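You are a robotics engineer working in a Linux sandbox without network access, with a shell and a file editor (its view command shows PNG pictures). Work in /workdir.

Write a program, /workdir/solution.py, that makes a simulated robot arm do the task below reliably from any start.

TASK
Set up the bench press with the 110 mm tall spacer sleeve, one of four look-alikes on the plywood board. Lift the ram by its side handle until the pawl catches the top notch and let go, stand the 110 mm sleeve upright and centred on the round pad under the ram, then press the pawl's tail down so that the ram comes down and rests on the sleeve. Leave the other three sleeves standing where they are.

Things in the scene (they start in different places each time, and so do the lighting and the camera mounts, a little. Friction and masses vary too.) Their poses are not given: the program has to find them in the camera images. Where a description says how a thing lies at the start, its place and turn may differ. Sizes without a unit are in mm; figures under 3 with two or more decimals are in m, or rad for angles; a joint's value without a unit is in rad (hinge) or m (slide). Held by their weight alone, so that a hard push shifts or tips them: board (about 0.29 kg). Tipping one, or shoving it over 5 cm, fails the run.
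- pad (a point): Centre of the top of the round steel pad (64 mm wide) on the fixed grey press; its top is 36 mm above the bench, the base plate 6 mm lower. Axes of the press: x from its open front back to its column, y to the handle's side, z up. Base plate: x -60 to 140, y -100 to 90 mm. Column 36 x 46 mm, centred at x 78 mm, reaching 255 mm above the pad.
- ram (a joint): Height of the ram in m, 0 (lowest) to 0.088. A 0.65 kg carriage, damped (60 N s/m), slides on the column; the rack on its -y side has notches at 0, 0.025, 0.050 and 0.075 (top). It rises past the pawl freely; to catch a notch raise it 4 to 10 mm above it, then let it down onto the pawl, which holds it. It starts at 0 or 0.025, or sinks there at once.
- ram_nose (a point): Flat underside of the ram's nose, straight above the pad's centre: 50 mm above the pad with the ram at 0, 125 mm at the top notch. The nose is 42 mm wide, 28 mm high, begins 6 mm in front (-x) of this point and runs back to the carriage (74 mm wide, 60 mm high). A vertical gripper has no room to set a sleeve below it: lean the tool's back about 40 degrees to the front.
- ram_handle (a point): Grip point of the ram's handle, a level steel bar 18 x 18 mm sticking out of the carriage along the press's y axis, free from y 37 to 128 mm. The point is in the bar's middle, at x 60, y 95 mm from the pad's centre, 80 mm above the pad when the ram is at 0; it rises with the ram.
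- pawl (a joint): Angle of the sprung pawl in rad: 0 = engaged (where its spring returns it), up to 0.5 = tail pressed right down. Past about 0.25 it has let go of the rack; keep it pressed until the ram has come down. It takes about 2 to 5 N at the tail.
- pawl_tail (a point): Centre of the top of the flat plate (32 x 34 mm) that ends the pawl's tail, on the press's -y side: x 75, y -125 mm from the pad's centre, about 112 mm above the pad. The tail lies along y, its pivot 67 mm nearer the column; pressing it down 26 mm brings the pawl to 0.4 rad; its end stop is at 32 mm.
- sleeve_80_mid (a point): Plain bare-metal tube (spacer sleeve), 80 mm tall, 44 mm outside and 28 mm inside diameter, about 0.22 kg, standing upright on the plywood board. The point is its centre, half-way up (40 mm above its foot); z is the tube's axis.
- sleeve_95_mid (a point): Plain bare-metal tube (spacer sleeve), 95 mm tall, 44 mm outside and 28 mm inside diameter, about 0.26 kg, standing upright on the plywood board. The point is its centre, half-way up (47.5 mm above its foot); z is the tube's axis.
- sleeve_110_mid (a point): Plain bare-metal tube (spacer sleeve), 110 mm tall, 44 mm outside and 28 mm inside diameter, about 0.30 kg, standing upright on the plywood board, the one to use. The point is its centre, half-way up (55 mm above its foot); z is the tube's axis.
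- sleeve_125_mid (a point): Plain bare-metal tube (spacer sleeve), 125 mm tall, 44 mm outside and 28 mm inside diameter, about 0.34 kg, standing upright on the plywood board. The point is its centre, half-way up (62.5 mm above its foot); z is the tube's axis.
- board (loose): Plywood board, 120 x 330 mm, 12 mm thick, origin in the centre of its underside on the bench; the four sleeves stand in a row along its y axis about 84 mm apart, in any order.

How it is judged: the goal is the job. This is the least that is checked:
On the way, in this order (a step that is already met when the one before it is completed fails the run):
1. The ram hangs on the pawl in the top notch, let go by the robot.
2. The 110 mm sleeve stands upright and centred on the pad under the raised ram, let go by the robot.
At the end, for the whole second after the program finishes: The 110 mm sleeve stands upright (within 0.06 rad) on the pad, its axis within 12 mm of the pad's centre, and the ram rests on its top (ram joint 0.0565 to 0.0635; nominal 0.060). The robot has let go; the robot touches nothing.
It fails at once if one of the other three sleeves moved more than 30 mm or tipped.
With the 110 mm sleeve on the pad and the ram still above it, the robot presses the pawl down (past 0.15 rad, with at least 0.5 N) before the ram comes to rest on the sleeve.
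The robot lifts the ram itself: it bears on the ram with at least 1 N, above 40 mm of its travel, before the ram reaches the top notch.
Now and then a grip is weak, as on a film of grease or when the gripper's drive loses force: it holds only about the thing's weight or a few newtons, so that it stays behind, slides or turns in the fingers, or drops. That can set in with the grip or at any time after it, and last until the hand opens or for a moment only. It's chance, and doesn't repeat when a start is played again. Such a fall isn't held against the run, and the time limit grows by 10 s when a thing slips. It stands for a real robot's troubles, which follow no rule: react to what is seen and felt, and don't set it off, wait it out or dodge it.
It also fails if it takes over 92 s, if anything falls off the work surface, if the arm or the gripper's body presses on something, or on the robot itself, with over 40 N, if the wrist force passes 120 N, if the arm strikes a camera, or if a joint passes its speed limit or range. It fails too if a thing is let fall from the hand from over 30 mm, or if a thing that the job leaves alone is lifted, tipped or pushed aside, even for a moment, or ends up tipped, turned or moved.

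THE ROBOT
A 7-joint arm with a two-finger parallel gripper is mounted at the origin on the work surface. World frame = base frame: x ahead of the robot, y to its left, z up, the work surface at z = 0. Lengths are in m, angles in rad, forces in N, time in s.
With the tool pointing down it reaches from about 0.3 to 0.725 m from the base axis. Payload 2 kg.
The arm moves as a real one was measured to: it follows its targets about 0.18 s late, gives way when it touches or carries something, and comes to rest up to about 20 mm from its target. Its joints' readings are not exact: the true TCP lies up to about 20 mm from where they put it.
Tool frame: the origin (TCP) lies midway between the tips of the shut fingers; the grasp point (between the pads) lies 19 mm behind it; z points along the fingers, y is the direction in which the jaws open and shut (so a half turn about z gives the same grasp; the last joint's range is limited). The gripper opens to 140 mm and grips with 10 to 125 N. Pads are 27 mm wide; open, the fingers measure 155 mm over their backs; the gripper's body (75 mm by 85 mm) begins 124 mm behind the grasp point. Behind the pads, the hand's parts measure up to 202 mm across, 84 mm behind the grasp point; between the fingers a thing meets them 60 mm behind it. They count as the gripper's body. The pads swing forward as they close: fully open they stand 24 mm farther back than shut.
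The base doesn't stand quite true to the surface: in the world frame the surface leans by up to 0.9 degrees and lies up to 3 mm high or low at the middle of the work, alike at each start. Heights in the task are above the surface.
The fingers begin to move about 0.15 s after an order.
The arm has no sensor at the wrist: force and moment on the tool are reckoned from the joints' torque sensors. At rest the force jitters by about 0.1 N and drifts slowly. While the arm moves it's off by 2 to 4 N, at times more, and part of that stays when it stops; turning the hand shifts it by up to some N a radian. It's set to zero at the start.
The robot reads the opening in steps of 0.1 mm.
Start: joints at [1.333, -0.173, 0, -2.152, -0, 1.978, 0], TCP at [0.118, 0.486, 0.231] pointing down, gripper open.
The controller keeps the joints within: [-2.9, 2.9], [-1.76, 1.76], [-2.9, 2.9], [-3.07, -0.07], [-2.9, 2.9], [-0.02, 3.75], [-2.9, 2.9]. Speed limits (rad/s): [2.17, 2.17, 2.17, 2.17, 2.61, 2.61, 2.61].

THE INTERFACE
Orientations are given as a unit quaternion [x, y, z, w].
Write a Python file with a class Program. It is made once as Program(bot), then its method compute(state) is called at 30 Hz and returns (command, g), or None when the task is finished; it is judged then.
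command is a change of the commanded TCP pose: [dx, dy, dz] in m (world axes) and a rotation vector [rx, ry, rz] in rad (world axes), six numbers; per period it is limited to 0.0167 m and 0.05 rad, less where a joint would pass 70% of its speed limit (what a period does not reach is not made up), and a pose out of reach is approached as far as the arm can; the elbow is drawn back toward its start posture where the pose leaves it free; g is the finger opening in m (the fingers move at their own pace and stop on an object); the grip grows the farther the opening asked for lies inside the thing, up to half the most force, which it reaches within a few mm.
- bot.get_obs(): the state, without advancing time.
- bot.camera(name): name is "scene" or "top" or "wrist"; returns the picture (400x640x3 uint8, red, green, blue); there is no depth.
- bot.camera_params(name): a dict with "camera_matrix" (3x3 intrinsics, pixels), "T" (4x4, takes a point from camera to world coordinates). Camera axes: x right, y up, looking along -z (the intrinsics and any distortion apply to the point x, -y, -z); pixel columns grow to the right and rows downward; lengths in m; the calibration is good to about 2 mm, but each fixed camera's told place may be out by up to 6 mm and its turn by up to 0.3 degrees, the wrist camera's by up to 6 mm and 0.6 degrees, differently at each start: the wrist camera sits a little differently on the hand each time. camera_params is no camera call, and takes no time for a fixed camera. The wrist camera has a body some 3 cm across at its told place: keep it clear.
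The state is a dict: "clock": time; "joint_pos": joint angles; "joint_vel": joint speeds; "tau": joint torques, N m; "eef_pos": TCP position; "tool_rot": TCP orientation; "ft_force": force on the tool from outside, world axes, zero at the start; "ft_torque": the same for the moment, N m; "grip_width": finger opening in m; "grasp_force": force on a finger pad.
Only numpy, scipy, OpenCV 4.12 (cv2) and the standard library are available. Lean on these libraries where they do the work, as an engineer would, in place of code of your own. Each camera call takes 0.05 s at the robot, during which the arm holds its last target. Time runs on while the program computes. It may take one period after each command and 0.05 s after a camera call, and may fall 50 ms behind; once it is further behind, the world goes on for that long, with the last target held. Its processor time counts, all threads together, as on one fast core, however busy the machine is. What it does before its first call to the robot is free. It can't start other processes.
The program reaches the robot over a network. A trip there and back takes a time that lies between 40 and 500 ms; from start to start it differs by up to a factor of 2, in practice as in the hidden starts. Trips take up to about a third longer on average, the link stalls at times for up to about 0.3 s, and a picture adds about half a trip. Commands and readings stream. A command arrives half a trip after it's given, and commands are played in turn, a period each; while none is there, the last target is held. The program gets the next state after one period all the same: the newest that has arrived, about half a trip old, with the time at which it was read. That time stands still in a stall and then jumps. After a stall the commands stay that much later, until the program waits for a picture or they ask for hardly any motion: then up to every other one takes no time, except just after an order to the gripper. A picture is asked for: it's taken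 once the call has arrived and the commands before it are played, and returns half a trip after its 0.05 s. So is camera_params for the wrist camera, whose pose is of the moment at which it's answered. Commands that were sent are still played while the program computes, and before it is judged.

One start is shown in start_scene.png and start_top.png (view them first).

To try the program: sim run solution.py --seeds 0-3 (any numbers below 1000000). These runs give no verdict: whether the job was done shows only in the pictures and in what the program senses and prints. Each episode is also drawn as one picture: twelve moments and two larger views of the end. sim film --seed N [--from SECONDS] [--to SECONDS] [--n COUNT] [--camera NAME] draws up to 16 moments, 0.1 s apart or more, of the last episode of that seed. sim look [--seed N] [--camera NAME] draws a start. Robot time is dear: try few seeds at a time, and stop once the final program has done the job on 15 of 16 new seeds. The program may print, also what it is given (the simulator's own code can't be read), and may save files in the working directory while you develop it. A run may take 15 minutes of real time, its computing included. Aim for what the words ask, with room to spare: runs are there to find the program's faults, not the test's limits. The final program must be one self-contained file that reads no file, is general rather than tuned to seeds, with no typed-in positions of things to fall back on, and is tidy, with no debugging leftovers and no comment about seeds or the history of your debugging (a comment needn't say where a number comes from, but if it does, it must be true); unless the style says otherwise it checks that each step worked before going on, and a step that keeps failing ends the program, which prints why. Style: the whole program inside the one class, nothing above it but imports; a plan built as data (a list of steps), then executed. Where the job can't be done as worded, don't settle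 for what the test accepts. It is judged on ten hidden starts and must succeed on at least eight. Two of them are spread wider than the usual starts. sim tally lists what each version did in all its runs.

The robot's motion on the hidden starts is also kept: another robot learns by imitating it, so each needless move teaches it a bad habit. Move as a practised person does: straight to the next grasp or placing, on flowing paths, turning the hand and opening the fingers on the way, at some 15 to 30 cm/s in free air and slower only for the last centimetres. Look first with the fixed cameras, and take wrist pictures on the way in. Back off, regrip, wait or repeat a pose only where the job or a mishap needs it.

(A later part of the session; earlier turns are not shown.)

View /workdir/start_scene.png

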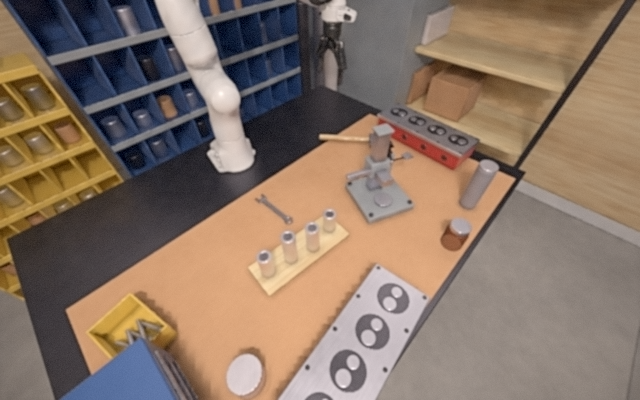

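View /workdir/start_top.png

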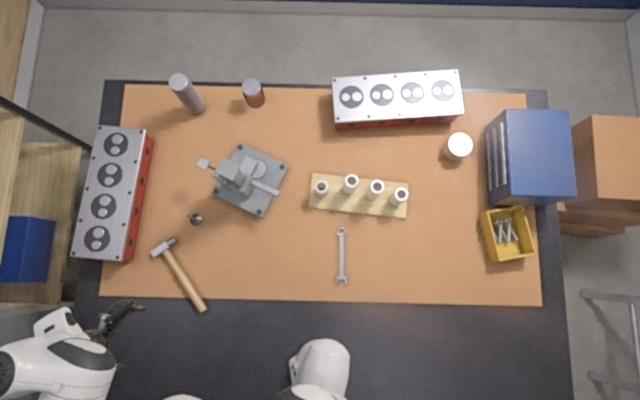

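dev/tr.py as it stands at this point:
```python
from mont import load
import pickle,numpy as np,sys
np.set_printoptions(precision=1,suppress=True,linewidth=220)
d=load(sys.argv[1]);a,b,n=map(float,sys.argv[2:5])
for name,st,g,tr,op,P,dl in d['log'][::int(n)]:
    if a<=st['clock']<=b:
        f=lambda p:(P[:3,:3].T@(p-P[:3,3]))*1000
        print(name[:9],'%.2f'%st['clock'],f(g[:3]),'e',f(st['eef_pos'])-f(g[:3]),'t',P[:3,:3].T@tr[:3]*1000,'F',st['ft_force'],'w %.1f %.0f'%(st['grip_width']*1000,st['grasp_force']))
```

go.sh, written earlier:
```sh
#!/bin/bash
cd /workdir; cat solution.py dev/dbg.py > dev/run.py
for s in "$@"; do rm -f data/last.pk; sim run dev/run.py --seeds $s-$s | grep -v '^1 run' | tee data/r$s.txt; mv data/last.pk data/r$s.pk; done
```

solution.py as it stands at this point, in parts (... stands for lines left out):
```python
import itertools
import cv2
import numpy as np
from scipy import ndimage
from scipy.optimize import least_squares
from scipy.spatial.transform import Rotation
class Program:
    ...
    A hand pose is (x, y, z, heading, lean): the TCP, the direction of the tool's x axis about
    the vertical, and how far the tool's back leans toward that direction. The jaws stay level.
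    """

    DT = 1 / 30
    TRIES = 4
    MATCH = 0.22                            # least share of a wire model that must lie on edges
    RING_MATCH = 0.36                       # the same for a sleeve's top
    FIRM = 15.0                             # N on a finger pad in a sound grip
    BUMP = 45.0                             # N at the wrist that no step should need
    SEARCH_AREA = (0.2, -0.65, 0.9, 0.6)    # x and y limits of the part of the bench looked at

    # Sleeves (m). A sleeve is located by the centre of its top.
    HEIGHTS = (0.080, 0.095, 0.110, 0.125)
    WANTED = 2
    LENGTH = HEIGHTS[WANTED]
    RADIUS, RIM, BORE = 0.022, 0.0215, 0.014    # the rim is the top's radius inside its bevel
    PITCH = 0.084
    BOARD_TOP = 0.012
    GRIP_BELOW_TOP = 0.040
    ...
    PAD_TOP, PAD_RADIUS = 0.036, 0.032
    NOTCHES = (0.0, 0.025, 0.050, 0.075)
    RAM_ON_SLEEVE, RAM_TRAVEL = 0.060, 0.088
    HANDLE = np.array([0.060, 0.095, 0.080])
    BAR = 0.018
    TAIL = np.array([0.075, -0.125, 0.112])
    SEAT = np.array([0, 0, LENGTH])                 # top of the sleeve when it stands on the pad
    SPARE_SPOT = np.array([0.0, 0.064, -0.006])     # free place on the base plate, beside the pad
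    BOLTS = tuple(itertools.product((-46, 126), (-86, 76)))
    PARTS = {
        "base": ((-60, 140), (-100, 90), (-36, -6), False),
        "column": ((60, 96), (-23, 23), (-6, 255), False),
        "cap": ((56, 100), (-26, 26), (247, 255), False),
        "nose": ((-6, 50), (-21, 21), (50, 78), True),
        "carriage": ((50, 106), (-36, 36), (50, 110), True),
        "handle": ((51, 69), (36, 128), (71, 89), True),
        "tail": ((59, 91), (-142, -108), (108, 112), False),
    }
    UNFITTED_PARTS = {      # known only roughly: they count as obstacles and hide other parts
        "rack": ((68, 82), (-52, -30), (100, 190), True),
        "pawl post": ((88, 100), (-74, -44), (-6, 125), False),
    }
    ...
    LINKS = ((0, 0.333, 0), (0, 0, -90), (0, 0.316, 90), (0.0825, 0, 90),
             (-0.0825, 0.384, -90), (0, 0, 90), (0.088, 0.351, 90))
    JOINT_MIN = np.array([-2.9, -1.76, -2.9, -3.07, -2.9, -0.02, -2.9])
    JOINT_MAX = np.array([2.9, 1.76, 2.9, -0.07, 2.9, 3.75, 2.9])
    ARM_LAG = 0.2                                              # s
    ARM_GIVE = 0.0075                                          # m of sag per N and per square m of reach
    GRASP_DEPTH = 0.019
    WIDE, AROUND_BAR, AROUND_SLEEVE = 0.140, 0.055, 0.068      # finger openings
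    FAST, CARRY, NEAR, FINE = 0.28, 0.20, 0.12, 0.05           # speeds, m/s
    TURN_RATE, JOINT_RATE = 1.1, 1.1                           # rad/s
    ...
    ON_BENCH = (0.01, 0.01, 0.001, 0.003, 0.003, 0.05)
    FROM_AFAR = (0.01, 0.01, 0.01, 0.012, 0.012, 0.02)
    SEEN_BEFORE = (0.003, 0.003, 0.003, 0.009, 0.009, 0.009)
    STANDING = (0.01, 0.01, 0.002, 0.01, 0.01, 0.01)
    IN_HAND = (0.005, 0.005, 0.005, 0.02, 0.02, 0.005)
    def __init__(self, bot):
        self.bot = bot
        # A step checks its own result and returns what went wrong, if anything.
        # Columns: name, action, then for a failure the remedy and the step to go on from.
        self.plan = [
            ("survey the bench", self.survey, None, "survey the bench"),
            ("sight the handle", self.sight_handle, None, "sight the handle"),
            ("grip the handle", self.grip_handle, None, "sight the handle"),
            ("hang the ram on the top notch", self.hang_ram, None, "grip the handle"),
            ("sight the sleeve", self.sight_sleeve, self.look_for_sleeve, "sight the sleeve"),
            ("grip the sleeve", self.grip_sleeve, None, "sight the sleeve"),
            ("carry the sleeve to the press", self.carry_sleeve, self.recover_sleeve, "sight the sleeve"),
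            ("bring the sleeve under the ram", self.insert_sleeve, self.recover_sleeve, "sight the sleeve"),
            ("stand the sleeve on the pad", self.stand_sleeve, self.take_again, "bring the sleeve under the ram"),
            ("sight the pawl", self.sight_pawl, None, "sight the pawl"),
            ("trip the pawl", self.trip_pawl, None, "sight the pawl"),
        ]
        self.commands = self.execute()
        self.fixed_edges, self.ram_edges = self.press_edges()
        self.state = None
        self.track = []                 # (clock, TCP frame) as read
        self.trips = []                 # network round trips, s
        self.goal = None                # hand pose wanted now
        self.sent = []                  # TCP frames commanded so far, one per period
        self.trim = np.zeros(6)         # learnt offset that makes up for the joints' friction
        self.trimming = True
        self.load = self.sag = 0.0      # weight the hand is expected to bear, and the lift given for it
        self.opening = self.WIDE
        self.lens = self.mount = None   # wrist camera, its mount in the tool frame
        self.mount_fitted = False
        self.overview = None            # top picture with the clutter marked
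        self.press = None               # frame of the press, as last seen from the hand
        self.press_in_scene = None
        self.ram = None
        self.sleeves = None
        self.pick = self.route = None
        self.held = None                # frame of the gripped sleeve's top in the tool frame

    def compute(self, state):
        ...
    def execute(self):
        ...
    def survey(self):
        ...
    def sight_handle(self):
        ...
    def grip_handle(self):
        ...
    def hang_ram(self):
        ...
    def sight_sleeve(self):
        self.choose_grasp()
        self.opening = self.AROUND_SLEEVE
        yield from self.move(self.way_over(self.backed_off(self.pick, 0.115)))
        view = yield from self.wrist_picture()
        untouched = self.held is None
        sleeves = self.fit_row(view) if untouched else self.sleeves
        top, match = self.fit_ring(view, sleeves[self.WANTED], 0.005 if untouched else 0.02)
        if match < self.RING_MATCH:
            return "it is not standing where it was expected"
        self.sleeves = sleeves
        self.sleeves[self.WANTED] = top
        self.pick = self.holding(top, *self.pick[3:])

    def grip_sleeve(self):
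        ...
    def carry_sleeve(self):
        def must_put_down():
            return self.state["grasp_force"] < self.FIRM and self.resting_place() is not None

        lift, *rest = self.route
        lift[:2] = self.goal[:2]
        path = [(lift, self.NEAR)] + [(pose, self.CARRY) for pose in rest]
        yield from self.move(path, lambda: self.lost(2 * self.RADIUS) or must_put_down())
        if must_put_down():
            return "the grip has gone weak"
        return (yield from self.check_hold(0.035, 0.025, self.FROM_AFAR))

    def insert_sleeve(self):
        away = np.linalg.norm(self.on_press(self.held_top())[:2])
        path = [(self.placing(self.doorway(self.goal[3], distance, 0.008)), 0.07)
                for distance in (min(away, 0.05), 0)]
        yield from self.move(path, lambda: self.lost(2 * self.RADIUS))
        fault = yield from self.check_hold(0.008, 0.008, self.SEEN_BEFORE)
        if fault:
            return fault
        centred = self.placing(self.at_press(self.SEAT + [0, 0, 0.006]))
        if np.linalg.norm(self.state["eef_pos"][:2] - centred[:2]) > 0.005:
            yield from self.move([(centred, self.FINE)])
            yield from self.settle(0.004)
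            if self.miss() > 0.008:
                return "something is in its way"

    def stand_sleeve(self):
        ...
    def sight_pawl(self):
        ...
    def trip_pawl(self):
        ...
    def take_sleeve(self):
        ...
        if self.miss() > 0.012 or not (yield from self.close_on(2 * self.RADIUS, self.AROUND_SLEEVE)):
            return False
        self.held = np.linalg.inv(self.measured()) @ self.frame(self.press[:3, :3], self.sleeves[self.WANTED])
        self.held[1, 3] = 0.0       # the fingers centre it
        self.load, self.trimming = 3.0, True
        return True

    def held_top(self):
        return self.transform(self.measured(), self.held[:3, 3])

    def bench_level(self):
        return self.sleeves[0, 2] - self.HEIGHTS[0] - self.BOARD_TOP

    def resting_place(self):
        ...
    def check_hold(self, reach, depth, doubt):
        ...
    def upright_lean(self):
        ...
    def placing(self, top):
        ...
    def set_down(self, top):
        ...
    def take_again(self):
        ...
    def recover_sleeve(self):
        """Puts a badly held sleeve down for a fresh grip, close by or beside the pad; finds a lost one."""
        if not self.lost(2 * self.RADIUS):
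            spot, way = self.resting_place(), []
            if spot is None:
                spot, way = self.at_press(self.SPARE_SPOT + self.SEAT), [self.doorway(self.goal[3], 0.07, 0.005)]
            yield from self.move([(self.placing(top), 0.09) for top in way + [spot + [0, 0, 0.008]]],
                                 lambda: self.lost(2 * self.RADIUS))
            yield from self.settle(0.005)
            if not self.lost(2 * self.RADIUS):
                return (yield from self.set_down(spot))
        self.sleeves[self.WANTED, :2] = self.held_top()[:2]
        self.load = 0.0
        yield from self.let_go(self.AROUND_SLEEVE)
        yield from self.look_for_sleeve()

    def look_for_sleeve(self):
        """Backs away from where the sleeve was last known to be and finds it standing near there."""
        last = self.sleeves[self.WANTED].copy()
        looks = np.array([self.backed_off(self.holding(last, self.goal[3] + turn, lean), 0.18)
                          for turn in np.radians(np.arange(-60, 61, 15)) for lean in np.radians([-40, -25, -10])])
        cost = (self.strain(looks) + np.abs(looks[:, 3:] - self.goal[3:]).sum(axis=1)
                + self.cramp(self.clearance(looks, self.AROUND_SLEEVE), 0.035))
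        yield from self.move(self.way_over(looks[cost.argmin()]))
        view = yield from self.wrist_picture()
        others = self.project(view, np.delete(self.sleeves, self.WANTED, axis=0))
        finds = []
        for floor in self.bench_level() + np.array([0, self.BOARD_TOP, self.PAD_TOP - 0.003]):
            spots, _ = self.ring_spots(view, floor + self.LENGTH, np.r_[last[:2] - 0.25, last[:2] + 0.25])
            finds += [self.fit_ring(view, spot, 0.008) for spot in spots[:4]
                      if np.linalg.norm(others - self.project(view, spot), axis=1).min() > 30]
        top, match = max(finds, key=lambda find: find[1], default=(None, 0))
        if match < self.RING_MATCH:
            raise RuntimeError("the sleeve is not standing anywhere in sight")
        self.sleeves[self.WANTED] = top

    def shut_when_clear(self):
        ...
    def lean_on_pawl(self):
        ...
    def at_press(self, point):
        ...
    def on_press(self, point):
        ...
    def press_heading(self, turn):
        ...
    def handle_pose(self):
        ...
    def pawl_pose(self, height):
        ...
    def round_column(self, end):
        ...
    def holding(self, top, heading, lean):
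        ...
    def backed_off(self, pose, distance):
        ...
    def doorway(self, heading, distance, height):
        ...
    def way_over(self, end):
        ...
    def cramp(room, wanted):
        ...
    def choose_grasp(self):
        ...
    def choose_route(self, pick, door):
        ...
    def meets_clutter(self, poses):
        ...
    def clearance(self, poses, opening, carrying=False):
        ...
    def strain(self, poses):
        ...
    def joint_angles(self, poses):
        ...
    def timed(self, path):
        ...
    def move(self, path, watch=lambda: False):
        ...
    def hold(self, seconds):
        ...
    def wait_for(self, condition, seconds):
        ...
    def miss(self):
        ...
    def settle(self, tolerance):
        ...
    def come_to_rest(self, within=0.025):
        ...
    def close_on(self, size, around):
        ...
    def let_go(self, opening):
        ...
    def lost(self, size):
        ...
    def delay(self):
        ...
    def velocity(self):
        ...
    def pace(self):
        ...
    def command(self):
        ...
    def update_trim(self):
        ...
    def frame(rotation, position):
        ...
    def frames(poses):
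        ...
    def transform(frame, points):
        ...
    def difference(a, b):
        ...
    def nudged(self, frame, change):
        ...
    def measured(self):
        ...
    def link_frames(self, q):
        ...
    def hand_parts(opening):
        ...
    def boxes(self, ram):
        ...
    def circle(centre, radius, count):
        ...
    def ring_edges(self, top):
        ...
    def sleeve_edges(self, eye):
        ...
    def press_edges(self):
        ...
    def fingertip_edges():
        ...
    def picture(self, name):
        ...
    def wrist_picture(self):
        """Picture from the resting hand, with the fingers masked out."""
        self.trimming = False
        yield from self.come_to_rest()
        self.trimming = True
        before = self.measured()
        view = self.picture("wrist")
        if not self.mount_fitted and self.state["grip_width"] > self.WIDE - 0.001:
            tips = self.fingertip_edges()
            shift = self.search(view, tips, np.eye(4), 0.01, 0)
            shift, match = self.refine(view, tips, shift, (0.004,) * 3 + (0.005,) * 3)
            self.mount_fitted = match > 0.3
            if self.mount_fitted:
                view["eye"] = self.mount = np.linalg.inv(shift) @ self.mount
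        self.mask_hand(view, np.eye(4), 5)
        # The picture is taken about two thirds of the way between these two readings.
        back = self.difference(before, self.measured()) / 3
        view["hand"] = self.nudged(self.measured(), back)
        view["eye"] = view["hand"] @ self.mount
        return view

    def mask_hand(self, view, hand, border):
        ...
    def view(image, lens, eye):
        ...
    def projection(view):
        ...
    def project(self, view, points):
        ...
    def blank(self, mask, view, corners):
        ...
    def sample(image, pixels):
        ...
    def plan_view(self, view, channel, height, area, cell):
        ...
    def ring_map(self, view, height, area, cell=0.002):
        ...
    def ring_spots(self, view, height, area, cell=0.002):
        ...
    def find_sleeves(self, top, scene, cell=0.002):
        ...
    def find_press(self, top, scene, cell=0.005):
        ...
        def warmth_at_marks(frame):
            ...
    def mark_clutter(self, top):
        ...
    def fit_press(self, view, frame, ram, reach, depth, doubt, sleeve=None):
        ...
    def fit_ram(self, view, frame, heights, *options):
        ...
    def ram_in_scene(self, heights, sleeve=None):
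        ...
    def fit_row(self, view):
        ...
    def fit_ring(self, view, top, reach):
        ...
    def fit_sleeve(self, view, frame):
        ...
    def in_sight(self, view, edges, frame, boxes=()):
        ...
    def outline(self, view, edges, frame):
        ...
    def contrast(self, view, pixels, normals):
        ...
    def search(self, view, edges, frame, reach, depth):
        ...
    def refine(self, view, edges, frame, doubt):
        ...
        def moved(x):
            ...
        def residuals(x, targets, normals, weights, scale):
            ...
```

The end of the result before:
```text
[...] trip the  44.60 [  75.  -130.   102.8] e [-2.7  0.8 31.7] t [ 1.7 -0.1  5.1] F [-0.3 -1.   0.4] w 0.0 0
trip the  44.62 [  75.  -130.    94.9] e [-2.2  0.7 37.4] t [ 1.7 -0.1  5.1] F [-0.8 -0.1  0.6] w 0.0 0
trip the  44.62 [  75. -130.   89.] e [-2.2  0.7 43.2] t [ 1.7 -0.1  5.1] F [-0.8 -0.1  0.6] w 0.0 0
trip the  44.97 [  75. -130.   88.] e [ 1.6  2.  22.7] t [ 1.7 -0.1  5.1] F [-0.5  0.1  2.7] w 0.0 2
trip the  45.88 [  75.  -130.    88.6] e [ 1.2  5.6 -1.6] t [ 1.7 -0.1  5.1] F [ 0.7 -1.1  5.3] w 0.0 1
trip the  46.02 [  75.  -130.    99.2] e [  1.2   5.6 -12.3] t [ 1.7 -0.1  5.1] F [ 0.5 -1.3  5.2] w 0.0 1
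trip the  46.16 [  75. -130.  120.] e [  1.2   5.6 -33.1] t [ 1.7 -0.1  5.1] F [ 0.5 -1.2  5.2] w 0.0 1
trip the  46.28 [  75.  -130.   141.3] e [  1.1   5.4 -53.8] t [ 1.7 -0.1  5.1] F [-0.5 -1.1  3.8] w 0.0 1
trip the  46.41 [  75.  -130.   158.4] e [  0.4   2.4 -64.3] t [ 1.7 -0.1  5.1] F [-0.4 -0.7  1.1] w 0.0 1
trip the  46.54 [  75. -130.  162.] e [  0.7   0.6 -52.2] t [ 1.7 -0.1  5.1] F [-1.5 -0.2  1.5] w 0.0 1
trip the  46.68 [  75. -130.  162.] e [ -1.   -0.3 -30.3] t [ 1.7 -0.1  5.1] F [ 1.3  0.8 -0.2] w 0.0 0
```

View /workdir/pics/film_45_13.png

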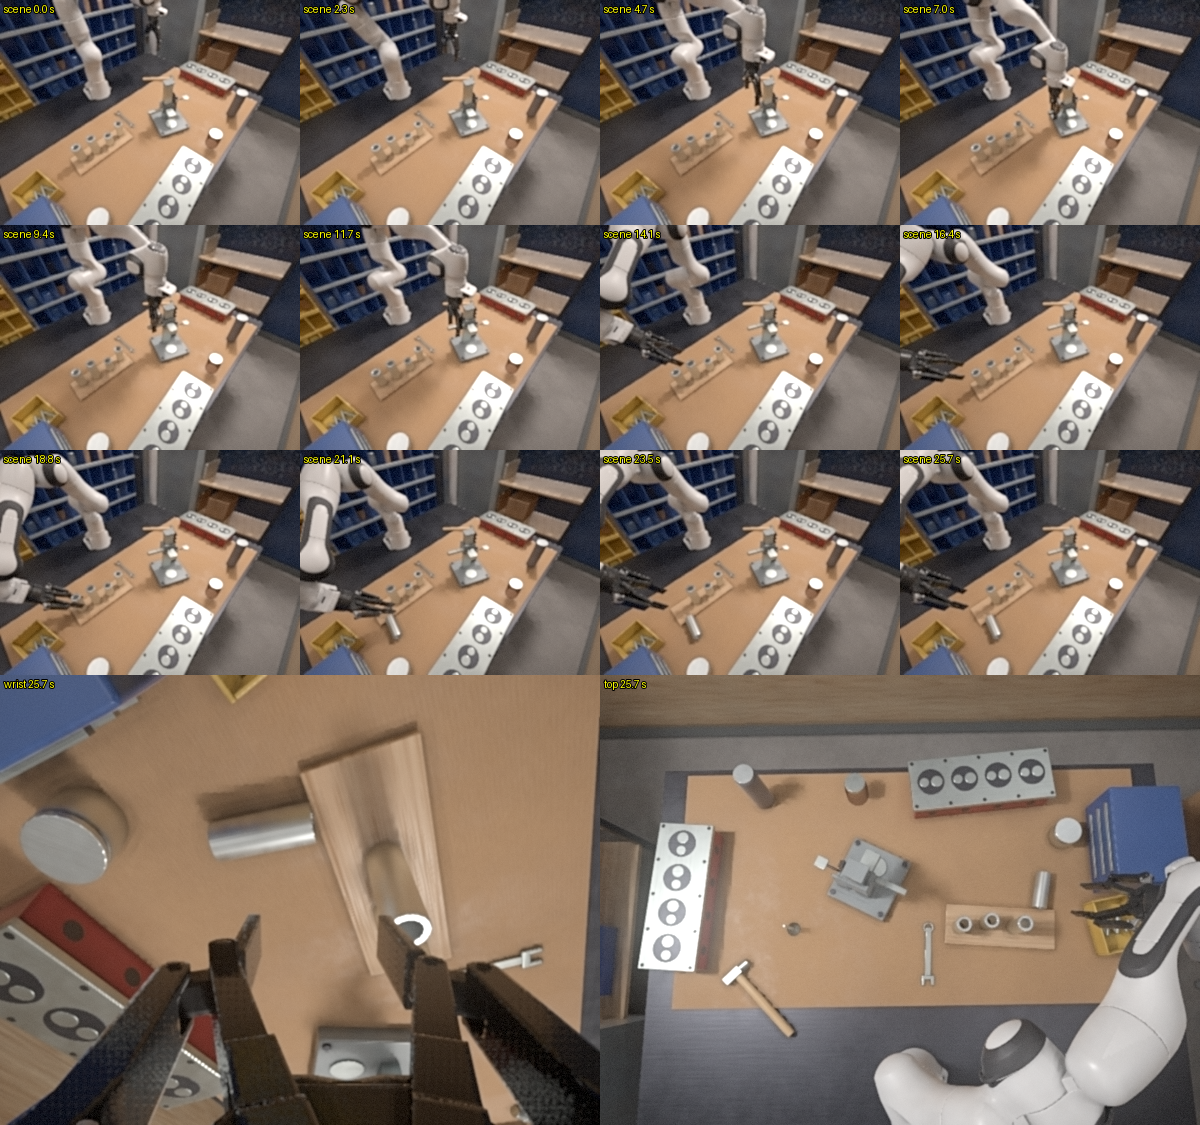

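```bash
cd /workdir && python3 dev/tr.py 16 44.5 46 1 | cut -c1-110; grep -ho "moved [0-9.]*" data/r*.txt | cut -d' ' -f2 | sort -n | tail -12 | xargs
```

```text
trip the  44.50 [  75.  -130.   106.8] e [-4.3  1.6 36. ] t [ 1.7 -0.1  5.1] F [-0.1 -0.6  1.7] w 0.0 0
trip the  44.53 [  75.  -130.   104.8] e [-3.8  1.2 35.5] t [ 1.7 -0.1  5.1] F [ 0.7 -0.3  1. ] w 0.0 0
trip the  44.60 [  75.  -130.   102.8] e [-2.7  0.8 31.7] t [ 1.7 -0.1  5.1] F [-0.3 -1.   0.4] w 0.0 0
trip the  44.62 [  75.  -130.   100.8] e [-2.2  0.7 31.4] t [ 1.7 -0.1  5.1] F [-0.8 -0.1  0.6] w 0.0 0
trip the  44.62 [  75.  -130.    98.8] e [-2.2  0.7 33.4] t [ 1.7 -0.1  5.1] F [-0.8 -0.1  0.6] w 0.0 0
trip the  44.62 [  75.  -130.    96.8] e [-2.2  0.7 35.4] t [ 1.7 -0.1  5.1] F [-0.8 -0.1  0.6] w 0.0 0
trip the  44.62 [  75.  -130.    94.9] e [-2.2  0.7 37.4] t [ 1.7 -0.1  5.1] F [-0.8 -0.1  0.6] w 0.0 0
trip the  44.62 [  75. -130.   93.] e [-2.2  0.7 39.3] t [ 1.7 -0.1  5.1] F [-0.8 -0.1  0.6] w 0.0 0
trip the  44.62 [  75.  -130.    91.3] e [-2.2  0.7 40.9] t [ 1.7 -0.1  5.1] F [-0.8 -0.1  0.6] w 0.0 0
trip the  44.62 [  75. -130.   90.] e [-2.2  0.7 42.3] t [ 1.7 -0.1  5.1] F [-0.8 -0.1  0.6] w 0.0 0
trip the  44.62 [  75. -130.   89.] e [-2.2  0.7 43.2] t [ 1.7 -0.1  5.1] F [-0.8 -0.1  0.6] w 0.0 0
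trip the  44.88 [  75.  -130.    88.4] e [ 1.7  2.3 25.4] t [ 1.7 -0.1  5.1] F [0.1 0.5 3.6] w 0.0 2
trip the  44.91 [  75.  -130.    88.1] e [ 1.6  2.1 24.1] t [ 1.7 -0.1  5.1] F [-0.8  0.5  2.7] w 0.0 2
trip the  44.93 [  75. -130.   88.] e [ 1.6  2.1 23.4] t [ 1.7 -0.1  5.1] F [-0.5  0.5  2.1] w 0.0 2
trip the  44.97 [  75. -130.   88.] e [ 1.6  2.  22.7] t [ 1.7 -0.1  5.1] F [-0.5  0.1  2.7] w 0.0 2
trip the  45.02 [  75. -130.   88.] e [ 1.6  2.  22.4] t [ 1.7 -0.1  5.1] F [-0.4  0.   3.1] w 0.0 2
trip the  45.07 [  75. -130.   88.] e [ 1.6  2.  22.4] t [ 1.7 -0.1  5.1] F [-0.4 -0.   3.3] w 0.0 2
trip the  45.10 [  75.  -130.    88.1] e [ 1.6  2.  22.1] t [ 1.7 -0.1  5.1] F [-1.  -0.2  4.1] w 0.0 2
trip the  45.88 [  75.  -130.    88.6] e [ 1.2  5.6 -1.6] t [ 1.7 -0.1  5.1] F [ 0.7 -1.1  5.3] w 0.0 1
trip the  45.92 [  75.  -130.    89.7] e [ 1.2  5.6 -2.8] t [ 1.7 -0.1  5.1] F [ 0.6 -1.1  5.1] w 0.0 1
trip the  45.96 [  75.  -130.    91.9] e [ 1.2  5.6 -4.9] t [ 1.7 -0.1  5.1] F [ 0.6 -1.1  5.1] w 0.0 1
trip the  45.99 [  75.  -130.    95.1] e [ 1.2  5.6 -8.1] t [ 1.7 -0.1  5.1] F [ 0.5 -1.2  5.4] w 0.0 1
5.0 5.0 5.5 5.5 5.7 6.2 6.6 6.8 6.9 8.7 9.4 23.5
```

```bash
cd /workdir && python3 - <<'E'
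s=open('solution.py').read()
def rep(a,b):
    global s
    assert s.count(a)==1,a
    s=s.replace(a,b)
rep('''        before = self.measured()
        view = self.picture("wrist")
''','''        for _ in range(3):      # a stall of the link can make a moving arm seem at rest
            before = self.measured()
            view = self.picture("wrist")
            if np.linalg.norm(before[:3, 3] - self.state["eef_pos"]) < 0.01:
                break
''')
rep('''        if must_put_down():
            return "the grip has gone weak"
''','''        if must_put_down() and not self.lost(2 * self.RADIUS):
            return "the grip has gone weak"
''')
rep('''            yield from self.settle(0.005)
            if not self.lost(2 * self.RADIUS):
''','''            yield from self.wait_for(lambda: self.miss() < 0.008 or self.lost(2 * self.RADIUS), 1 + self.delay())
            if not self.lost(2 * self.RADIUS):
''')
rep('''    def held_top(self):''','''    def dropped(self):
        return self.lost(2 * self.RADIUS)

    def held_top(self):''')
a=s.index("    def dropped(self):");b=s.index("    def held_top")
keep=s[a:b]
s=s[:a]+"@@"+s[b:]
s=s.replace("lambda: self.lost(2 * self.RADIUS))","self.dropped)").replace("self.lost(2 * self.RADIUS)","self.dropped()").replace("@@",keep)
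rep('''[spot + [0, 0, 0.008]]],
                                 self.dropped)''','''[spot + [0, 0, 0.008]]], self.dropped)''')
open('solution.py','w').write(s)
import re
for n in set(re.findall(r'def (\w+)',s)+re.findall(r'\b([A-Z][A-Z_]{2,})\b',s)+re.findall(r'self\.(\w+)',s)):
    if len(re.findall(r'\b'+n+r'\b',s))<2: print('unused',n)
print([ (i+1,len(l)) for i,l in enumerate(s.split('\n')) if len(l)>120])
E
F="('carry',0.0,10,0.05)" dev/go.sh 17;  F="('stand',0.0,12,0.05)" dev/go.sh 18
```

```text
unused BORDER_REPLICATE
unused __init__
unused WARP_INVERSE_MAP
unused MORPH_OPEN
unused compute
[]
seed 17: ran (41.33 s, 1.52 s of it while the program computed)
  peaks (forces smoothed over 0.04 s; joint_speed as a share of its limit): {'wrist_N': 16.12, 'joint_speed': 0.46}
  printed:
    0.0 survey the bench
       pic 0.16 moved 0.0   pic 0.16 moved 0.0   press d [ 1.  -1.  -0.2] rot [ 0.2 -0.1  2.3] ram 0.0 m [0.49, 0.44]
       press d [ 9.8 -5.5  1.5] rot [ 0.1 -0.   0.6] ram 0.0 m [0.52, 0.43]
    0.6 sight the handle
       pic 0.22 moved 1.4   press d [ 22.6 -12.    1.5] rot [-0.1 -0.8 -1.3] ram 0.0 m [0.5, 0.4]
    4.5 grip the handle
    6.8 hang the ram on the top notch
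       pic 0.28 moved 0.4   press d [-0.7  1.   1.1] rot [-0.4 -0.4 -0.1] ram 0.075 m [0.34, 0.33, 0.46, 0.54]
    10.3 sight the sleeve
       pic 0.21 moved 1.9   ring d [ 1.4  4.3 -3. ] [  9.1 -13.1  -8.6] m 0.70 pick [ 83.3 -40. ]
    13.8 grip the sleeve
    16.9 carry the sleeve to the press
    Could not carry the sleeve to the press: the grip has gone weak.
    19.9 sight the sleeve
       pic 0.26 moved 4.7   ring d [-8.1  2.8 -1.1] [-8.1  2.8 -1.1] m 0.72 pick [ 89.5 -40. ]
    21.8 grip the sleeve
    24.7 carry the sleeve to the press
       pic 0.23 moved 1.5   sleeve d [ 0.8 -2.3  4. ] rot [-0.5  1.7 -0. ] onpress [-40.8  66.4 135.9] [-42.1  66.5  25.9] m [0.65]
       press d [-9.7 -2.6 -8.4] rot [ 0.5  0.8 -0.3] m 0.49
    28.1 bring the sleeve under the ram
       pic 0.29 moved 4.1   sleeve d [-0.5  0.  -0.7] rot [ 0.4 -0.3 -0. ] onpress [ -0.8  -0.2 117.1] [0.4 0.3 7.1] m [0.54]
       press d [2.6 0.1 1.1] rot [-0.6  0.7  0.7] m 0.48
    31.0 stand the sleeve on the pad
       pic 0.21 moved 0.8   press d [-0.4  0.1  2.6] rot [ 0.1 -0.5  0. ] m 0.53
       sleeve d [-4.  -0.1  0.1] rot [ 0.  -0.3 -0. ] onpress [  3.9   1.  110.1] [3.4 0.9 0.1] m [0.6]
    33.2 sight the pawl
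       pic 0.22 moved 1.8   press d [ 5.6  2.7 10.2] rot [-0.  -1.3 -0.6] m 0.38
    36.7 trip the pawl
       pic 0.21 moved 0.1   press d [-0.1 -0.8 -0.7] rot [-0.1  0.1 -0.1] ram 0.06 m [0.36, 0.4, 0.53, 0.44]
    Done: the ram rests on the 110 mm sleeve.
seed 17 drawn, picture: /workdir/pics/film_47_17.png
seed 18: ran (31.41 s, 1.47 s of it while the program computed)
  peaks (forces smoothed over 0.04 s; joint_speed as a share of its limit): {'wrist_N': 15.59, 'joint_speed': 0.51}
  printed:
    0.0 survey the bench
       pic 0.14 moved 0.0   pic 0.18 moved 0.0   press d [ 2.3 -2.8 -1.2] rot [ 0.2  0.2 -0.2] ram 0.0 m [0.44, 0.43]
       press d [ 4.2 -0.  -1. ] rot [0.1 0.  0.4] ram 0.0 m [0.47, 0.4]
    0.6 sight the handle
       pic 0.33 moved 1.8   press d [14.8 -8.1  2.8] rot [ 0.2 -1.6 -0.8] ram 0.0 m [0.42, 0.35]
    4.6 grip the handle
    6.6 hang the ram on the top notch
       pic 0.21 moved 0.6   press d [-0.1  2.6  1.7] rot [ 0.2 -0.5  0.1] ram 0.075 m [0.27, 0.32, 0.37, 0.46]
    9.9 sight the sleeve
       pic 0.22 moved 2.3   ring d [ 0.1  2.5 -2.1] [  0.9 -13.3  -7.8] m 0.64 pick [ 80.2 -35. ]
    13.7 grip the sleeve
    16.2 carry the sleeve to the press
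       pic 0.18 moved 3.0   sleeve d [-4.   3.9 -2.9] rot [-1.3  0.6  0. ] onpress [-59.8  35.2 128. ] [-57.8  38.6  18.1] m [0.61]
       press d [-10.1  -5.4 -12.8] rot [ 0.   1.1 -0.4] m 0.43
    19.6 bring the sleeve under the ram
       pic 0.19 moved 2.4   sleeve d [-0.8  1.1 -0.8] rot [-0.1  0.3  0. ] onpress [  0.8   1.4 116.9] [2.5 3.4 6.9] m [0.48]
       press d [-1.5  1.6  3.6] rot [-0.3  0.2  0.3] m 0.45
    22.1 stand the sleeve on the pad
       pic 0.17 moved 0.5   press d [ 1.9 -0.7  1.9] rot [-0.9 -0.  -0.1] m 0.45
       sleeve d [-2.7 -4.3  1.5] rot [0.5 0.4 0. ] onpress [  0.    5.1 111.5] [1.1 4.6 1.5] m [0.47]
    23.6 sight the pawl
       pic 0.18 moved 4.1   press d [7.4 3.3 9.5] rot [ 0.9 -1.3 -0.2] m 0.46
    27.0 trip the pawl
       pic 0.19 moved 0.6   press d [-0.4  0.7 -1.5] rot [-0. -0. -0.] ram 0.06 m [0.38, 0.4, 0.49, 0.46]
    Done: the ram rests on the 110 mm sleeve.
seed 18 drawn, picture: /workdir/pics/film_48_18.png
```

```bash
cd /workdir && python3 - <<'E'
s=open('solution.py').read()
def rep(a,b):
    global s
    assert s.count(a)==1,a
    s=s.replace(a,b)
rep('''        untouched = self.held is None
        sleeves = self.fit_row(view) if untouched else self.sleeves
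        top, match = self.fit_ring(view, sleeves[self.WANTED], 0.005 if untouched else 0.02)
''','''        sleeves = self.fit_row(view) if self.first_sight else self.sleeves
        top, match = self.fit_ring(view, sleeves[self.WANTED], 0.005 if self.first_sight else 0.02)
        self.first_sight = False
''')
rep('''        self.sleeves = None
''','''        self.sleeves = None             # their tops, from short to tall
        self.first_sight = True         # the sleeves are known from the fixed cameras only
''')
open('solution.py','w').write(s)
E
cp dev/dbg.py /tmp/dbg.bak; cat >> dev/dbg.py <<'E'
    def sight_sleeve(s):
        r=yield from super().sight_sleeve()
        if not hasattr(s,'once'):
            s.once=1; s.sleeves[2,:2]+=[.04,.03]; return 'forced'
        return r
E
dev/go.sh 19; cp /tmp/dbg.bak dev/dbg.py
```

```text
seed 19: ran (45.33 s, 2.22 s of it while the program computed)
  peaks (forces smoothed over 0.04 s; joint_speed as a share of its limit): {'wrist_N': 15.55, 'joint_speed': 0.51}
  printed:
    0.0 survey the bench
       pic 0.18 moved 0.0   pic 0.19 moved 0.0   press d [ 1.7 -0.4 -0.6] rot [ 0.2 -0.2  1. ] ram 0.025 m [0.49, 0.5]
       press d [-6.5 -3.5 -0.3] rot [ 0.1 -0.   0.2] ram 0.025 m [0.42, 0.53]
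    0.7 sight the handle
       pic 0.32 moved 2.1   press d [  8.5 -19.2  -4. ] rot [-0.5 -1.3 -1.1] ram 0.025 m [0.39, 0.5]
    5.3 grip the handle
    7.4 hang the ram on the top notch
       pic 0.21 moved 0.1   press d [-0.5  2.3  3. ] rot [-0.2 -0.1 -0.4] ram 0.075 m [0.37, 0.41, 0.45, 0.49]
    10.7 sight the sleeve
       pic 0.30 moved 4.2   ring d [ 1.4  2.4 -1.9] [ -4.4 -18.8 -11.7] m 0.62 pick [ 67. -40.]
    Could not sight the sleeve: forced.
       pic 0.35 moved 4.2   ring d [-1.6 -2.2  2.2] [-35.6 -24.2  -8.8] m 0.62 pick [ 67. -40.]
       ring d [ 4.6 -5.9 -2.7] [-205.4  126.1  -13.8] m 0.19 pick [ 67. -40.]
       ring d [ 0.9  1.6 -1.5] [-41.1 -32.4  -0.5] m 0.64 pick [ 67. -40.]
       ring d [0. 0. 0.] [-62.  214.    0.9] m 0.00 pick [ 67. -40.]
       ring d [1.3 1.  2. ] [-54.7 -55.   23.9] m 0.31 pick [ 67. -40.]
       ring d [ 3.9  0.9 -0.1] [127.9 224.9  21.8] m 0.35 pick [ 67. -40.]
    16.5 sight the sleeve
       pic 0.21 moved 5.1   ring d [ 1.4  2.3 -1. ] [ 1.4  2.3 -1. ] m 0.61 pick [ 65.2 -40. ]
    18.3 grip the sleeve
    21.0 carry the sleeve to the press
    Could not carry the sleeve to the press: the grip has gone weak.
    22.8 sight the sleeve
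       pic 0.23 moved 0.7   ring d [-0.5  3.2  0.2] [-0.5  3.2  0.2] m 0.60 pick [ 65.4 -40. ]
    24.7 grip the sleeve
    27.4 carry the sleeve to the press
       pic 0.26 moved 4.4   sleeve d [ 0.5 -1.6  6. ] rot [-0.9  1.5  0. ] onpress [-52.7  59.8 140.6] [-47.2  59.1  30.7] m [0.55]
       press d [-9.6 -0.3 -9.5] rot [0.3 1.2 0.2] m 0.34
    32.0 bring the sleeve under the ram
       pic 0.24 moved 2.0   sleeve d [-0.1 -0.4 -0. ] rot [-0.5 -0.3 -0. ] onpress [  1.9   3.1 118.4] [2.  3.2 8.4] m [0.42, 0.38, 0.37, 0.21, 0.31, 0.43, 0.22]
       press d [ 0.3 -1.   2.3] rot [ 0.5 -0.   0. ] m 0.37
    34.7 stand the sleeve on the pad
       pic 0.23 moved 0.7   press d [0.8 0.  4. ] rot [-0.3  0.1  0.2] m 0.41
       sleeve d [-4.4  0.7  0.9] rot [-0.8 -0.1 -0. ] onpress [  4.3   0.8 110.9] [3.7 2.2 0.9] m [0.47]
    37.3 sight the pawl
       pic 0.26 moved 2.4   press d [8.5 3.7 9.2] rot [ 0.2 -1.4  0. ] m 0.41
    40.7 trip the pawl
       pic 0.21 moved 0.8   press d [-0.1  1.  -1.3] rot [ 0.   0.1 -0. ] ram 0.06 m [0.39, 0.42, 0.52, 0.45]
    Done: the ram rests on the 110 mm sleeve.
seed 19 drawn, picture: /workdir/pics/film_49_19.png
```

```bash
cd /workdir && python3 dev/tr.py 19 20.5 23 3 | cut -c1-120; python3 - <<'E'
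s=open('solution.py').read()
def rep(a,b):
    global s
    assert s.count(a)==1,a
    s=s.replace(a,b)
rep('''    RING_MATCH = 0.36                       # the same for a sleeve's top
''','''    RING_MATCH, FIND_MATCH = 0.36, 0.45     # the same for a sleeve's top: where expected, and anywhere
''')
rep('''        if match < self.RING_MATCH:
            raise''','''        if match < self.FIND_MATCH:
            raise''')
open('solution.py','w').write(s)
E
sed -n 140,420p solution.py
```

```text
grip the  20.52 [-147.9  281.4   15.7] e [1.1 2.9 1.6] t [-2.6  0.1  1.6] F [ 0.8  2.3 -1.7] w 68.0 0
grip the  20.62 [-147.9  281.4   15.7] e [0.7 2.8 1.2] t [-2.6  0.1  1.6] F [ 0.8  1.9 -1.6] w 68.0 0
grip the  20.73 [-147.9  281.4   15.7] e [0.2 2.4 0.7] t [-2.6  0.1  1.6] F [ 0.9  1.7 -1.7] w 68.0 0
grip the  20.82 [-147.9  281.4   15.7] e [-0.1  1.9  0.2] t [-2.6  0.1  1.6] F [ 1.2  1.8 -1.5] w 68.0 0
grip the  20.88 [-147.9  281.4   15.7] e [-0.2  1.6  0. ] t [-2.6  0.1  1.6] F [ 0.9  2.  -1.1] w 58.1 0
carry the 21.02 [-147.9  281.4   15.9] e [-1.1  1.6  0.1] t [-2.4 -0.3  1.5] F [-0.2  1.3  0.2] w 41.1 63
carry the 21.12 [-147.9  281.4   18.1] e [-1.1  1.6 -2.2] t [-2.1 -0.7  1.5] F [ 0.   1.3 -0. ] w 41.1 63
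carry the 21.22 [-148.1  281.4   24.9] e [-0.9  1.7 -9.1] t [-1.9 -0.9  1.5] F [ 0.9  2.  -2.6] w 42.1 26
carry the 21.30 [-148.1  281.8   24.7] e [-0.9  1.3 -9.1] t [-1.8 -1.1  1.5] F [ 0.8  2.  -1.6] w 42.6 6
carry the 21.41 [-148.   282.6   24.2] e [-1.   0.4 -8.6] t [-1.7 -1.3  1.6] F [ 0.7  1.8 -1.6] w 42.6 6
carry the 21.51 [-148.  283.   24.] e [-1.3 -0.2 -7.7] t [-1.6 -1.4  1.6] F [ 0.1  1.9 -2.4] w 42.6 6
carry the 21.62 [-148.   283.    23.3] e [-2.8 -0.3 -3.7] t [-1.6 -1.4  1.6] F [ 0.2  0.8 -4.2] w 40.8 65
carry the 21.73 [-147.9  283.    21. ] e [-4.3  0.1  2. ] t [-1.6 -1.4  1.6] F [ 0.5  0.8 -5.1] w 40.8 65
carry the 21.82 [-147.8  283.    18. ] e [-5.   0.4  6.4] t [-1.6 -1.4  1.6] F [ 1.4  1.  -5.5] w 40.8 65
carry the 21.88 [-147.7  283.    15.1] e [-5.2  0.5  9.5] t [-1.6 -1.4  1.6] F [ 1.7  0.7 -5.7] w 40.8 65
carry the 22.02 [-147.6  283.    12.4] e [-3.6 -0.2 10.8] t [-1.6 -1.4  1.6] F [ 2.3 -0.2 -4.7] w 40.8 65
carry the 22.12 [-147.6  283.    11.2] e [-0.7 -1.5  9.4] t [-1.6 -1.4  1.6] F [ 2.   1.1 -5.3] w 40.8 65
carry the 22.21 [-147.6  283.    11.1] e [ 0.8 -2.1  7.1] t [-1.6 -1.4  1.6] F [ 2.6  0.6 -5.6] w 40.8 65
carry the 22.29 [-147.6  283.    11.1] e [ 1.2 -2.2  6.1] t [-1.6 -1.4  1.6] F [ 2.4  0.6 -1.7] w 41.0 66
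carry the 22.42 [-147.6  283.    11.1] e [ 1.2 -2.2  6.1] t [-1.6 -1.4  1.6] F [ 2.1  0.7 -0.6] w 41.0 66
carry the 22.52 [-147.6  283.    11.1] e [ 1.2 -2.2  6.1] t [-1.6 -1.4  1.6] F [ 1.9  0.7 -0.4] w 41.0 66
carry the 22.62 [-147.6  283.    11.1] e [ 1.2 -2.1  6.1] t [-1.6 -1.4  1.6] F [ 1.8  0.6 -0.3] w 41.0 66
carry the 22.73 [-147.6  283.    11.1] e [ 1.3 -2.   5. ] t [-1.6 -1.4  1.6] F [ 2.2  0.1 -1.8] w 59.1 0
sight the 22.89 [-147.5  284.4   12.7] e [ 1.7 -3.5  0.8] t [-2.1 -0.7  0.8] F [ 2.   2.1 -1.6] w 68.0 0
                    raise RuntimeError(f"it failed {self.TRIES} times")
                if remedy:
                    yield from remedy()
                index = names.index(resume)
            except RuntimeError as reason:
                print(f"Giving up at '{name}': {reason}.")
                return
        print("Done: the ram rests on the 110 mm sleeve.")

    # ------------------------------------------------------------------ steps

    def survey(self):
        yield self.command()
        top, scene = self.picture("top"), self.picture("scene")
        self.sleeves = self.find_sleeves(top, scene)
        if self.sleeves is None:
            return "no row of four sleeves in the pictures"
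        rough = self.find_press(top, scene)
        _, _, self.press = self.fit_ram(top, rough, self.NOTCHES[:2], 0.015, 0, self.ON_BENCH)[0]
        match, self.ram, self.press_in_scene = self.fit_ram(scene, self.press, self.NOTCHES[:2], 0.025, 0,
                                                            self.ON_BENCH)[0]
        if match < self.MATCH:
            return "no press in the pictures"
        self.overview = self.mark_clutter(top)

    def sight_handle(self):
        look = self.handle_pose() + [0, 0, 0.115, 0, 0]
        look[:3] += self.press[:3, 1] * 0.01
        path = [(look, self.FAST)]
        if self.mount is None:
            behind_column = np.r_[self.at_press([0.22, 0.105, 0.215]), 0.2 * self.goal[3:] + 0.8 * look[3:]]
            path.insert(0, (behind_column, self.FAST))
        self.opening = self.WIDE
        yield from self.move(path)
        view = yield from self.wrist_picture()
        heights = self.NOTCHES[:2] if self.ram < self.NOTCHES[2] else [self.ram]
        match, ram, press = self.fit_ram(view, self.press, heights, 0.035, 0.025, self.FROM_AFAR)[0]
        if match < self.MATCH:
            return "the wrist picture does not match the press"
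        self.press, self.ram = press, ram

    def grip_handle(self):
        grip = self.handle_pose()
        self.opening = self.AROUND_BAR
        path = [(grip, self.NEAR)]
        if self.goal[2] > grip[2] + 0.06:
            path.insert(0, (grip + [0, 0, 0.045, 0, 0], self.CARRY))
        yield from self.move(path)
        yield from self.settle(0.006)
        if not (yield from self.close_on(self.BAR, self.AROUND_BAR)):
            return "the fingers have no firm hold of the bar"

    def hang_ram(self):
        travel = self.press[:3, 2] * (self.NOTCHES[-1] - self.ram)
        level = self.state["eef_pos"][2] + travel[2]
        notch = np.r_[self.state["eef_pos"][:2] + travel[:2], level, self.goal[3:]]
        unloaded = self.state["ft_force"][2]
        self.load = 11.0        # the carriage's weight, its friction and the pawl's drag
        yield from self.move([(notch + [0, 0, 0.008, 0, 0], self.NEAR)], lambda: self.lost(self.BAR))
        for _ in range(round(2.5 / self.DT)):
            height, still = self.state["eef_pos"][2], self.pace() < 0.02
            if self.lost(self.BAR) or height > level + 0.005:
                break
            if still and unloaded - self.state["ft_force"][2] > 25:
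                notch[2] = height - (self.RAM_TRAVEL - self.NOTCHES[-1])
                break
            self.goal[2] += 0.02 * self.DT * still
            yield self.command()
        self.load = 0.0
        if not self.lost(self.BAR):
            yield from self.move([(notch, 0.03)])
            yield from self.hold(0.1)
        yield from self.let_go(0.10)
        view = yield from self.wrist_picture()
        fits = self.fit_ram(view, self.press, self.NOTCHES, 0.008, 0, self.SEEN_BEFORE)
        if fits[0][0] - fits[1][0] < 0.04:
            second = {ram: match for match, ram, _ in self.ram_in_scene(self.NOTCHES)}
            fits.sort(key=lambda fit: -fit[0] - second[fit[1]])
        _, self.ram, self.press = fits[0]
        if self.ram != self.NOTCHES[-1]:
            return f"the handle slipped, the ram is at {1000 * self.ram:.0f} mm"

    def sight_sleeve(self):
        self.choose_grasp()
        self.opening = self.AROUND_SLEEVE
        yield from self.move(self.way_over(self.backed_off(self.pick, 0.115)))
        view = yield from self.wrist_picture()
        sleeves = self.fit_row(view) if self.first_sight else self.sleeves
        top, match = self.fit_ring(view, sleeves[self.WANTED], 0.005 if self.first_sight else 0.02)
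        self.first_sight = False
        if match < self.RING_MATCH:
            return "it is not standing where it was expected"
        self.sleeves = sleeves
        self.sleeves[self.WANTED] = top
        self.pick = self.holding(top, *self.pick[3:])

    def grip_sleeve(self):
        yield from self.move([(self.backed_off(self.pick, 0.05), 0.16), (self.pick, 0.08)])
        if not (yield from self.take_sleeve()):
            return "the fingers have no firm hold of it"

    def carry_sleeve(self):
        def must_put_down():
            return self.state["grasp_force"] < self.FIRM and self.resting_place() is not None

        lift, *rest = self.route
        lift[:2] = self.goal[:2]
        path = [(lift, self.NEAR)] + [(pose, self.CARRY) for pose in rest]
        yield from self.move(path, lambda: self.dropped() or must_put_down())
        if must_put_down() and not self.dropped():
            return "the grip has gone weak"
        return (yield from self.check_hold(0.035, 0.025, self.FROM_AFAR))

    def insert_sleeve(self):
        away = np.linalg.norm(self.on_press(self.held_top())[:2])
        path = [(self.placing(self.doorway(self.goal[3], distance, 0.008)), 0.07)
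                for distance in (min(away, 0.05), 0)]
        yield from self.move(path, self.dropped)
        fault = yield from self.check_hold(0.008, 0.008, self.SEEN_BEFORE)
        if fault:
            return fault
        centred = self.placing(self.at_press(self.SEAT + [0, 0, 0.006]))
        if np.linalg.norm(self.state["eef_pos"][:2] - centred[:2]) > 0.005:
            yield from self.move([(centred, self.FINE)])
            yield from self.settle(0.004)
            if self.miss() > 0.008:
                return "something is in its way"

    def stand_sleeve(self):
        yield from self.set_down(self.at_press(self.SEAT))
        view = yield from self.wrist_picture()
        self.press, _ = self.fit_press(view, self.press, self.ram, 0.006, 0, self.SEEN_BEFORE, self.SEAT)
        sleeve, match = self.fit_sleeve(view, self.press @ self.frame(np.eye(3), self.SEAT))
        if match < self.MATCH:
            raise RuntimeError("the sleeve is not standing on the pad")
        self.sleeves[self.WANTED] = sleeve[:3, 3]
        miss = np.linalg.norm(self.on_press(self.transform(sleeve, -self.SEAT / 2))[:2])
        if miss > 0.007:
            return f"it is {1000 * miss:.0f} mm off centre"

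    def sight_pawl(self):
        look = self.pawl_pose(0.05)
        path = self.round_column(look) if self.opening else []
        yield from self.move(path + [(look, self.FAST)], self.shut_when_clear)
        view = yield from self.wrist_picture()
        press, match = self.fit_press(view, self.press, self.ram, 0.03, 0.025, self.FROM_AFAR, self.SEAT)
        if match < self.MATCH:
            return "the wrist picture does not match the press"
        self.press = press

    def trip_pawl(self):
        yield from self.move([(self.pawl_pose(0.012), self.NEAR), (self.pawl_pose(-0.024), 0.06)], self.lean_on_pawl)
        heights = (*self.NOTCHES[:2], self.RAM_ON_SLEEVE, self.NOTCHES[-1])
        for _ in range(3):
            yield from self.come_to_rest(0.04)
            _, self.ram, _ = self.ram_in_scene(heights, self.SEAT)[0]
            down = self.ram == self.RAM_ON_SLEEVE
            if down:
                break
            yield from self.move([(self.goal - [0, 0, 0.005, 0, 0], self.FINE)])
        self.load = 0.0
        yield from self.move([(self.pawl_pose(0.05), 0.16)])
        yield from self.wait_for(lambda: self.on_press(self.state["eef_pos"])[2] > self.TAIL[2] + 0.025, 2)
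        self.trimming = True
        if not down:
            return f"the ram is at {1000 * self.ram:.0f} mm"

    # ------------------------------------------------------------------ handling the sleeve

    def take_sleeve(self):
        yield from self.settle(0.004)
        if self.miss() > 0.012 or not (yield from self.close_on(2 * self.RADIUS, self.AROUND_SLEEVE)):
            return False
        self.held = np.linalg.inv(self.measured()) @ self.frame(self.press[:3, :3], self.sleeves[self.WANTED])
        self.held[1, 3] = 0.0       # the fingers centre it
        self.load, self.trimming = 3.0, True
        return True

    def dropped(self):
        return self.lost(2 * self.RADIUS)

    def held_top(self):
        return self.transform(self.measured(), self.held[:3, 3])

    def bench_level(self):
        return self.sleeves[0, 2] - self.HEIGHTS[0] - self.BOARD_TOP

    def resting_place(self):
        """Top of the held sleeve if stood down close by, in its old place or on bare bench; else None."""
        top = self.transform(self.frames(self.goal), self.held[:3, 3])
        old = self.sleeves[self.WANTED].copy()
        if np.linalg.norm(top[:2] - old[:2]) < 0.03 and np.linalg.norm(self.on_press(old)[:2]) > 0.05:
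            return old
        top[2] = self.bench_level() + self.LENGTH
        for spot in [top, *self.circle(top, 0.025, 8)[:, :3]]:
            pose = self.placing(spot)[None]
            off_board = np.linalg.norm(self.sleeves[:, :2] - spot[:2], axis=1).min() > 0.105
            if off_board and not self.meets_clutter(pose) and self.clearance(pose, self.AROUND_SLEEVE, True) > 0.02:
                return spot

    def check_hold(self, reach, depth, doubt):
        """Measures the sleeve in the fingers and the press in one picture; returns what is wrong."""
        if not self.dropped():
            view = yield from self.wrist_picture()
        if self.dropped():
            return "it slipped out of the fingers"
        sleeve, match = self.fit_sleeve(view, view["hand"] @ self.held)
        if match < 0.3:
            return "it is not seen in the fingers"
        self.held = np.linalg.inv(view["hand"]) @ sleeve
        press, match = self.fit_press(view, self.press, self.ram, reach, depth, doubt, self.on_press(sleeve[:3, 3]))
        if match < self.MATCH:
            raise RuntimeError("the wrist picture does not match the press")
        self.press = press
        below_top = self.transform(np.linalg.inv(self.held), np.array([0, 0, -self.GRASP_DEPTH]))[2]
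        if below_top > 0.008 - self.GRIP_BELOW_TOP or abs(self.upright_lean() - self.pick[4]) > 0.12:
            return "it has slid or turned in the fingers"

    def upright_lean(self):
        """The hand's lean at which the gripped sleeve is upright."""
        return np.arctan2(-self.held[0, 2], -self.held[2, 2])

    def placing(self, top):
        """Hand pose that holds the gripped sleeve upright with its top at top."""
        pose = self.goal.copy()
        if abs(self.upright_lean() - pose[4]) > 0.05:
            pose[4] = self.upright_lean()
        middle = self.transform(self.held, -self.SEAT / 2)
        pose[:3] = top - self.press[:3, 2] * self.LENGTH / 2 - self.frames(pose)[:3, :3] @ middle
        return pose

    def set_down(self, top):
        """Lowers the sleeve until its foot stops the hand, and lets go."""
        down = self.placing(top)
        self.load, self.trimming = 0.0, False
        yield from self.move([(down - [0, 0, 0.005, 0, 0], 0.03)])
        yield from self.wait_for(lambda: self.state["eef_pos"][2] < down[2] + 0.002, self.delay())
        yield from self.let_go(self.AROUND_SLEEVE)
        self.sleeves[self.WANTED] = top

    def take_again(self):
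        self.pick = self.holding(self.sleeves[self.WANTED], *self.goal[3:])
        yield from self.move([(self.pick, self.FINE)])
        if not (yield from self.take_sleeve()):
            raise RuntimeError("the sleeve could not be gripped again")

    def recover_sleeve(self):
        """Puts a badly held sleeve down for a fresh grip, close by or beside the pad; finds a lost one."""
        if not self.dropped():
            spot, way = self.resting_place(), []
            if spot is None:
                spot, way = self.at_press(self.SPARE_SPOT + self.SEAT), [self.doorway(self.goal[3], 0.07, 0.005)]
            yield from self.move([(self.placing(top), 0.09) for top in way + [spot + [0, 0, 0.008]]], self.dropped)
            yield from self.wait_for(lambda: self.miss() < 0.008 or self.dropped(), 1 + self.delay())
            if not self.dropped():
                return (yield from self.set_down(spot))
        self.sleeves[self.WANTED, :2] = self.held_top()[:2]
        self.load = 0.0
        yield from self.let_go(self.AROUND_SLEEVE)
        yield from self.look_for_sleeve()

    def look_for_sleeve(self):
        """Backs away from where the sleeve was last known to be and finds it standing near there."""
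        last = self.sleeves[self.WANTED].copy()
        looks = np.array([self.backed_off(self.holding(last, self.goal[3] + turn, lean), 0.18)
                          for turn in np.radians(np.arange(-60, 61, 15)) for lean in np.radians([-40, -25, -10])])
        cost = (self.strain(looks) + np.abs(looks[:, 3:] - self.goal[3:]).sum(axis=1)
                + self.cramp(self.clearance(looks, self.AROUND_SLEEVE), 0.035))
        yield from self.move(self.way_over(looks[cost.argmin()]))
        view = yield from self.wrist_picture()
        others = self.project(view, np.delete(self.sleeves, self.WANTED, axis=0))
        finds = []
        for floor in self.bench_level() + np.array([0, self.BOARD_TOP, self.PAD_TOP - 0.003]):
            spots, _ = self.ring_spots(view, floor + self.LENGTH, np.r_[last[:2] - 0.25, last[:2] + 0.25])
            finds += [self.fit_ring(view, spot, 0.008) for spot in spots[:4]
                      if np.linalg.norm(others - self.project(view, spot), axis=1).min() > 30]
        top, match = max(finds, key=lambda find: find[1], default=(None, 0))
        if match < self.FIND_MATCH:
            raise RuntimeError("the sleeve is not standing anywhere in sight")
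        self.sleeves[self.WANTED] = top
```

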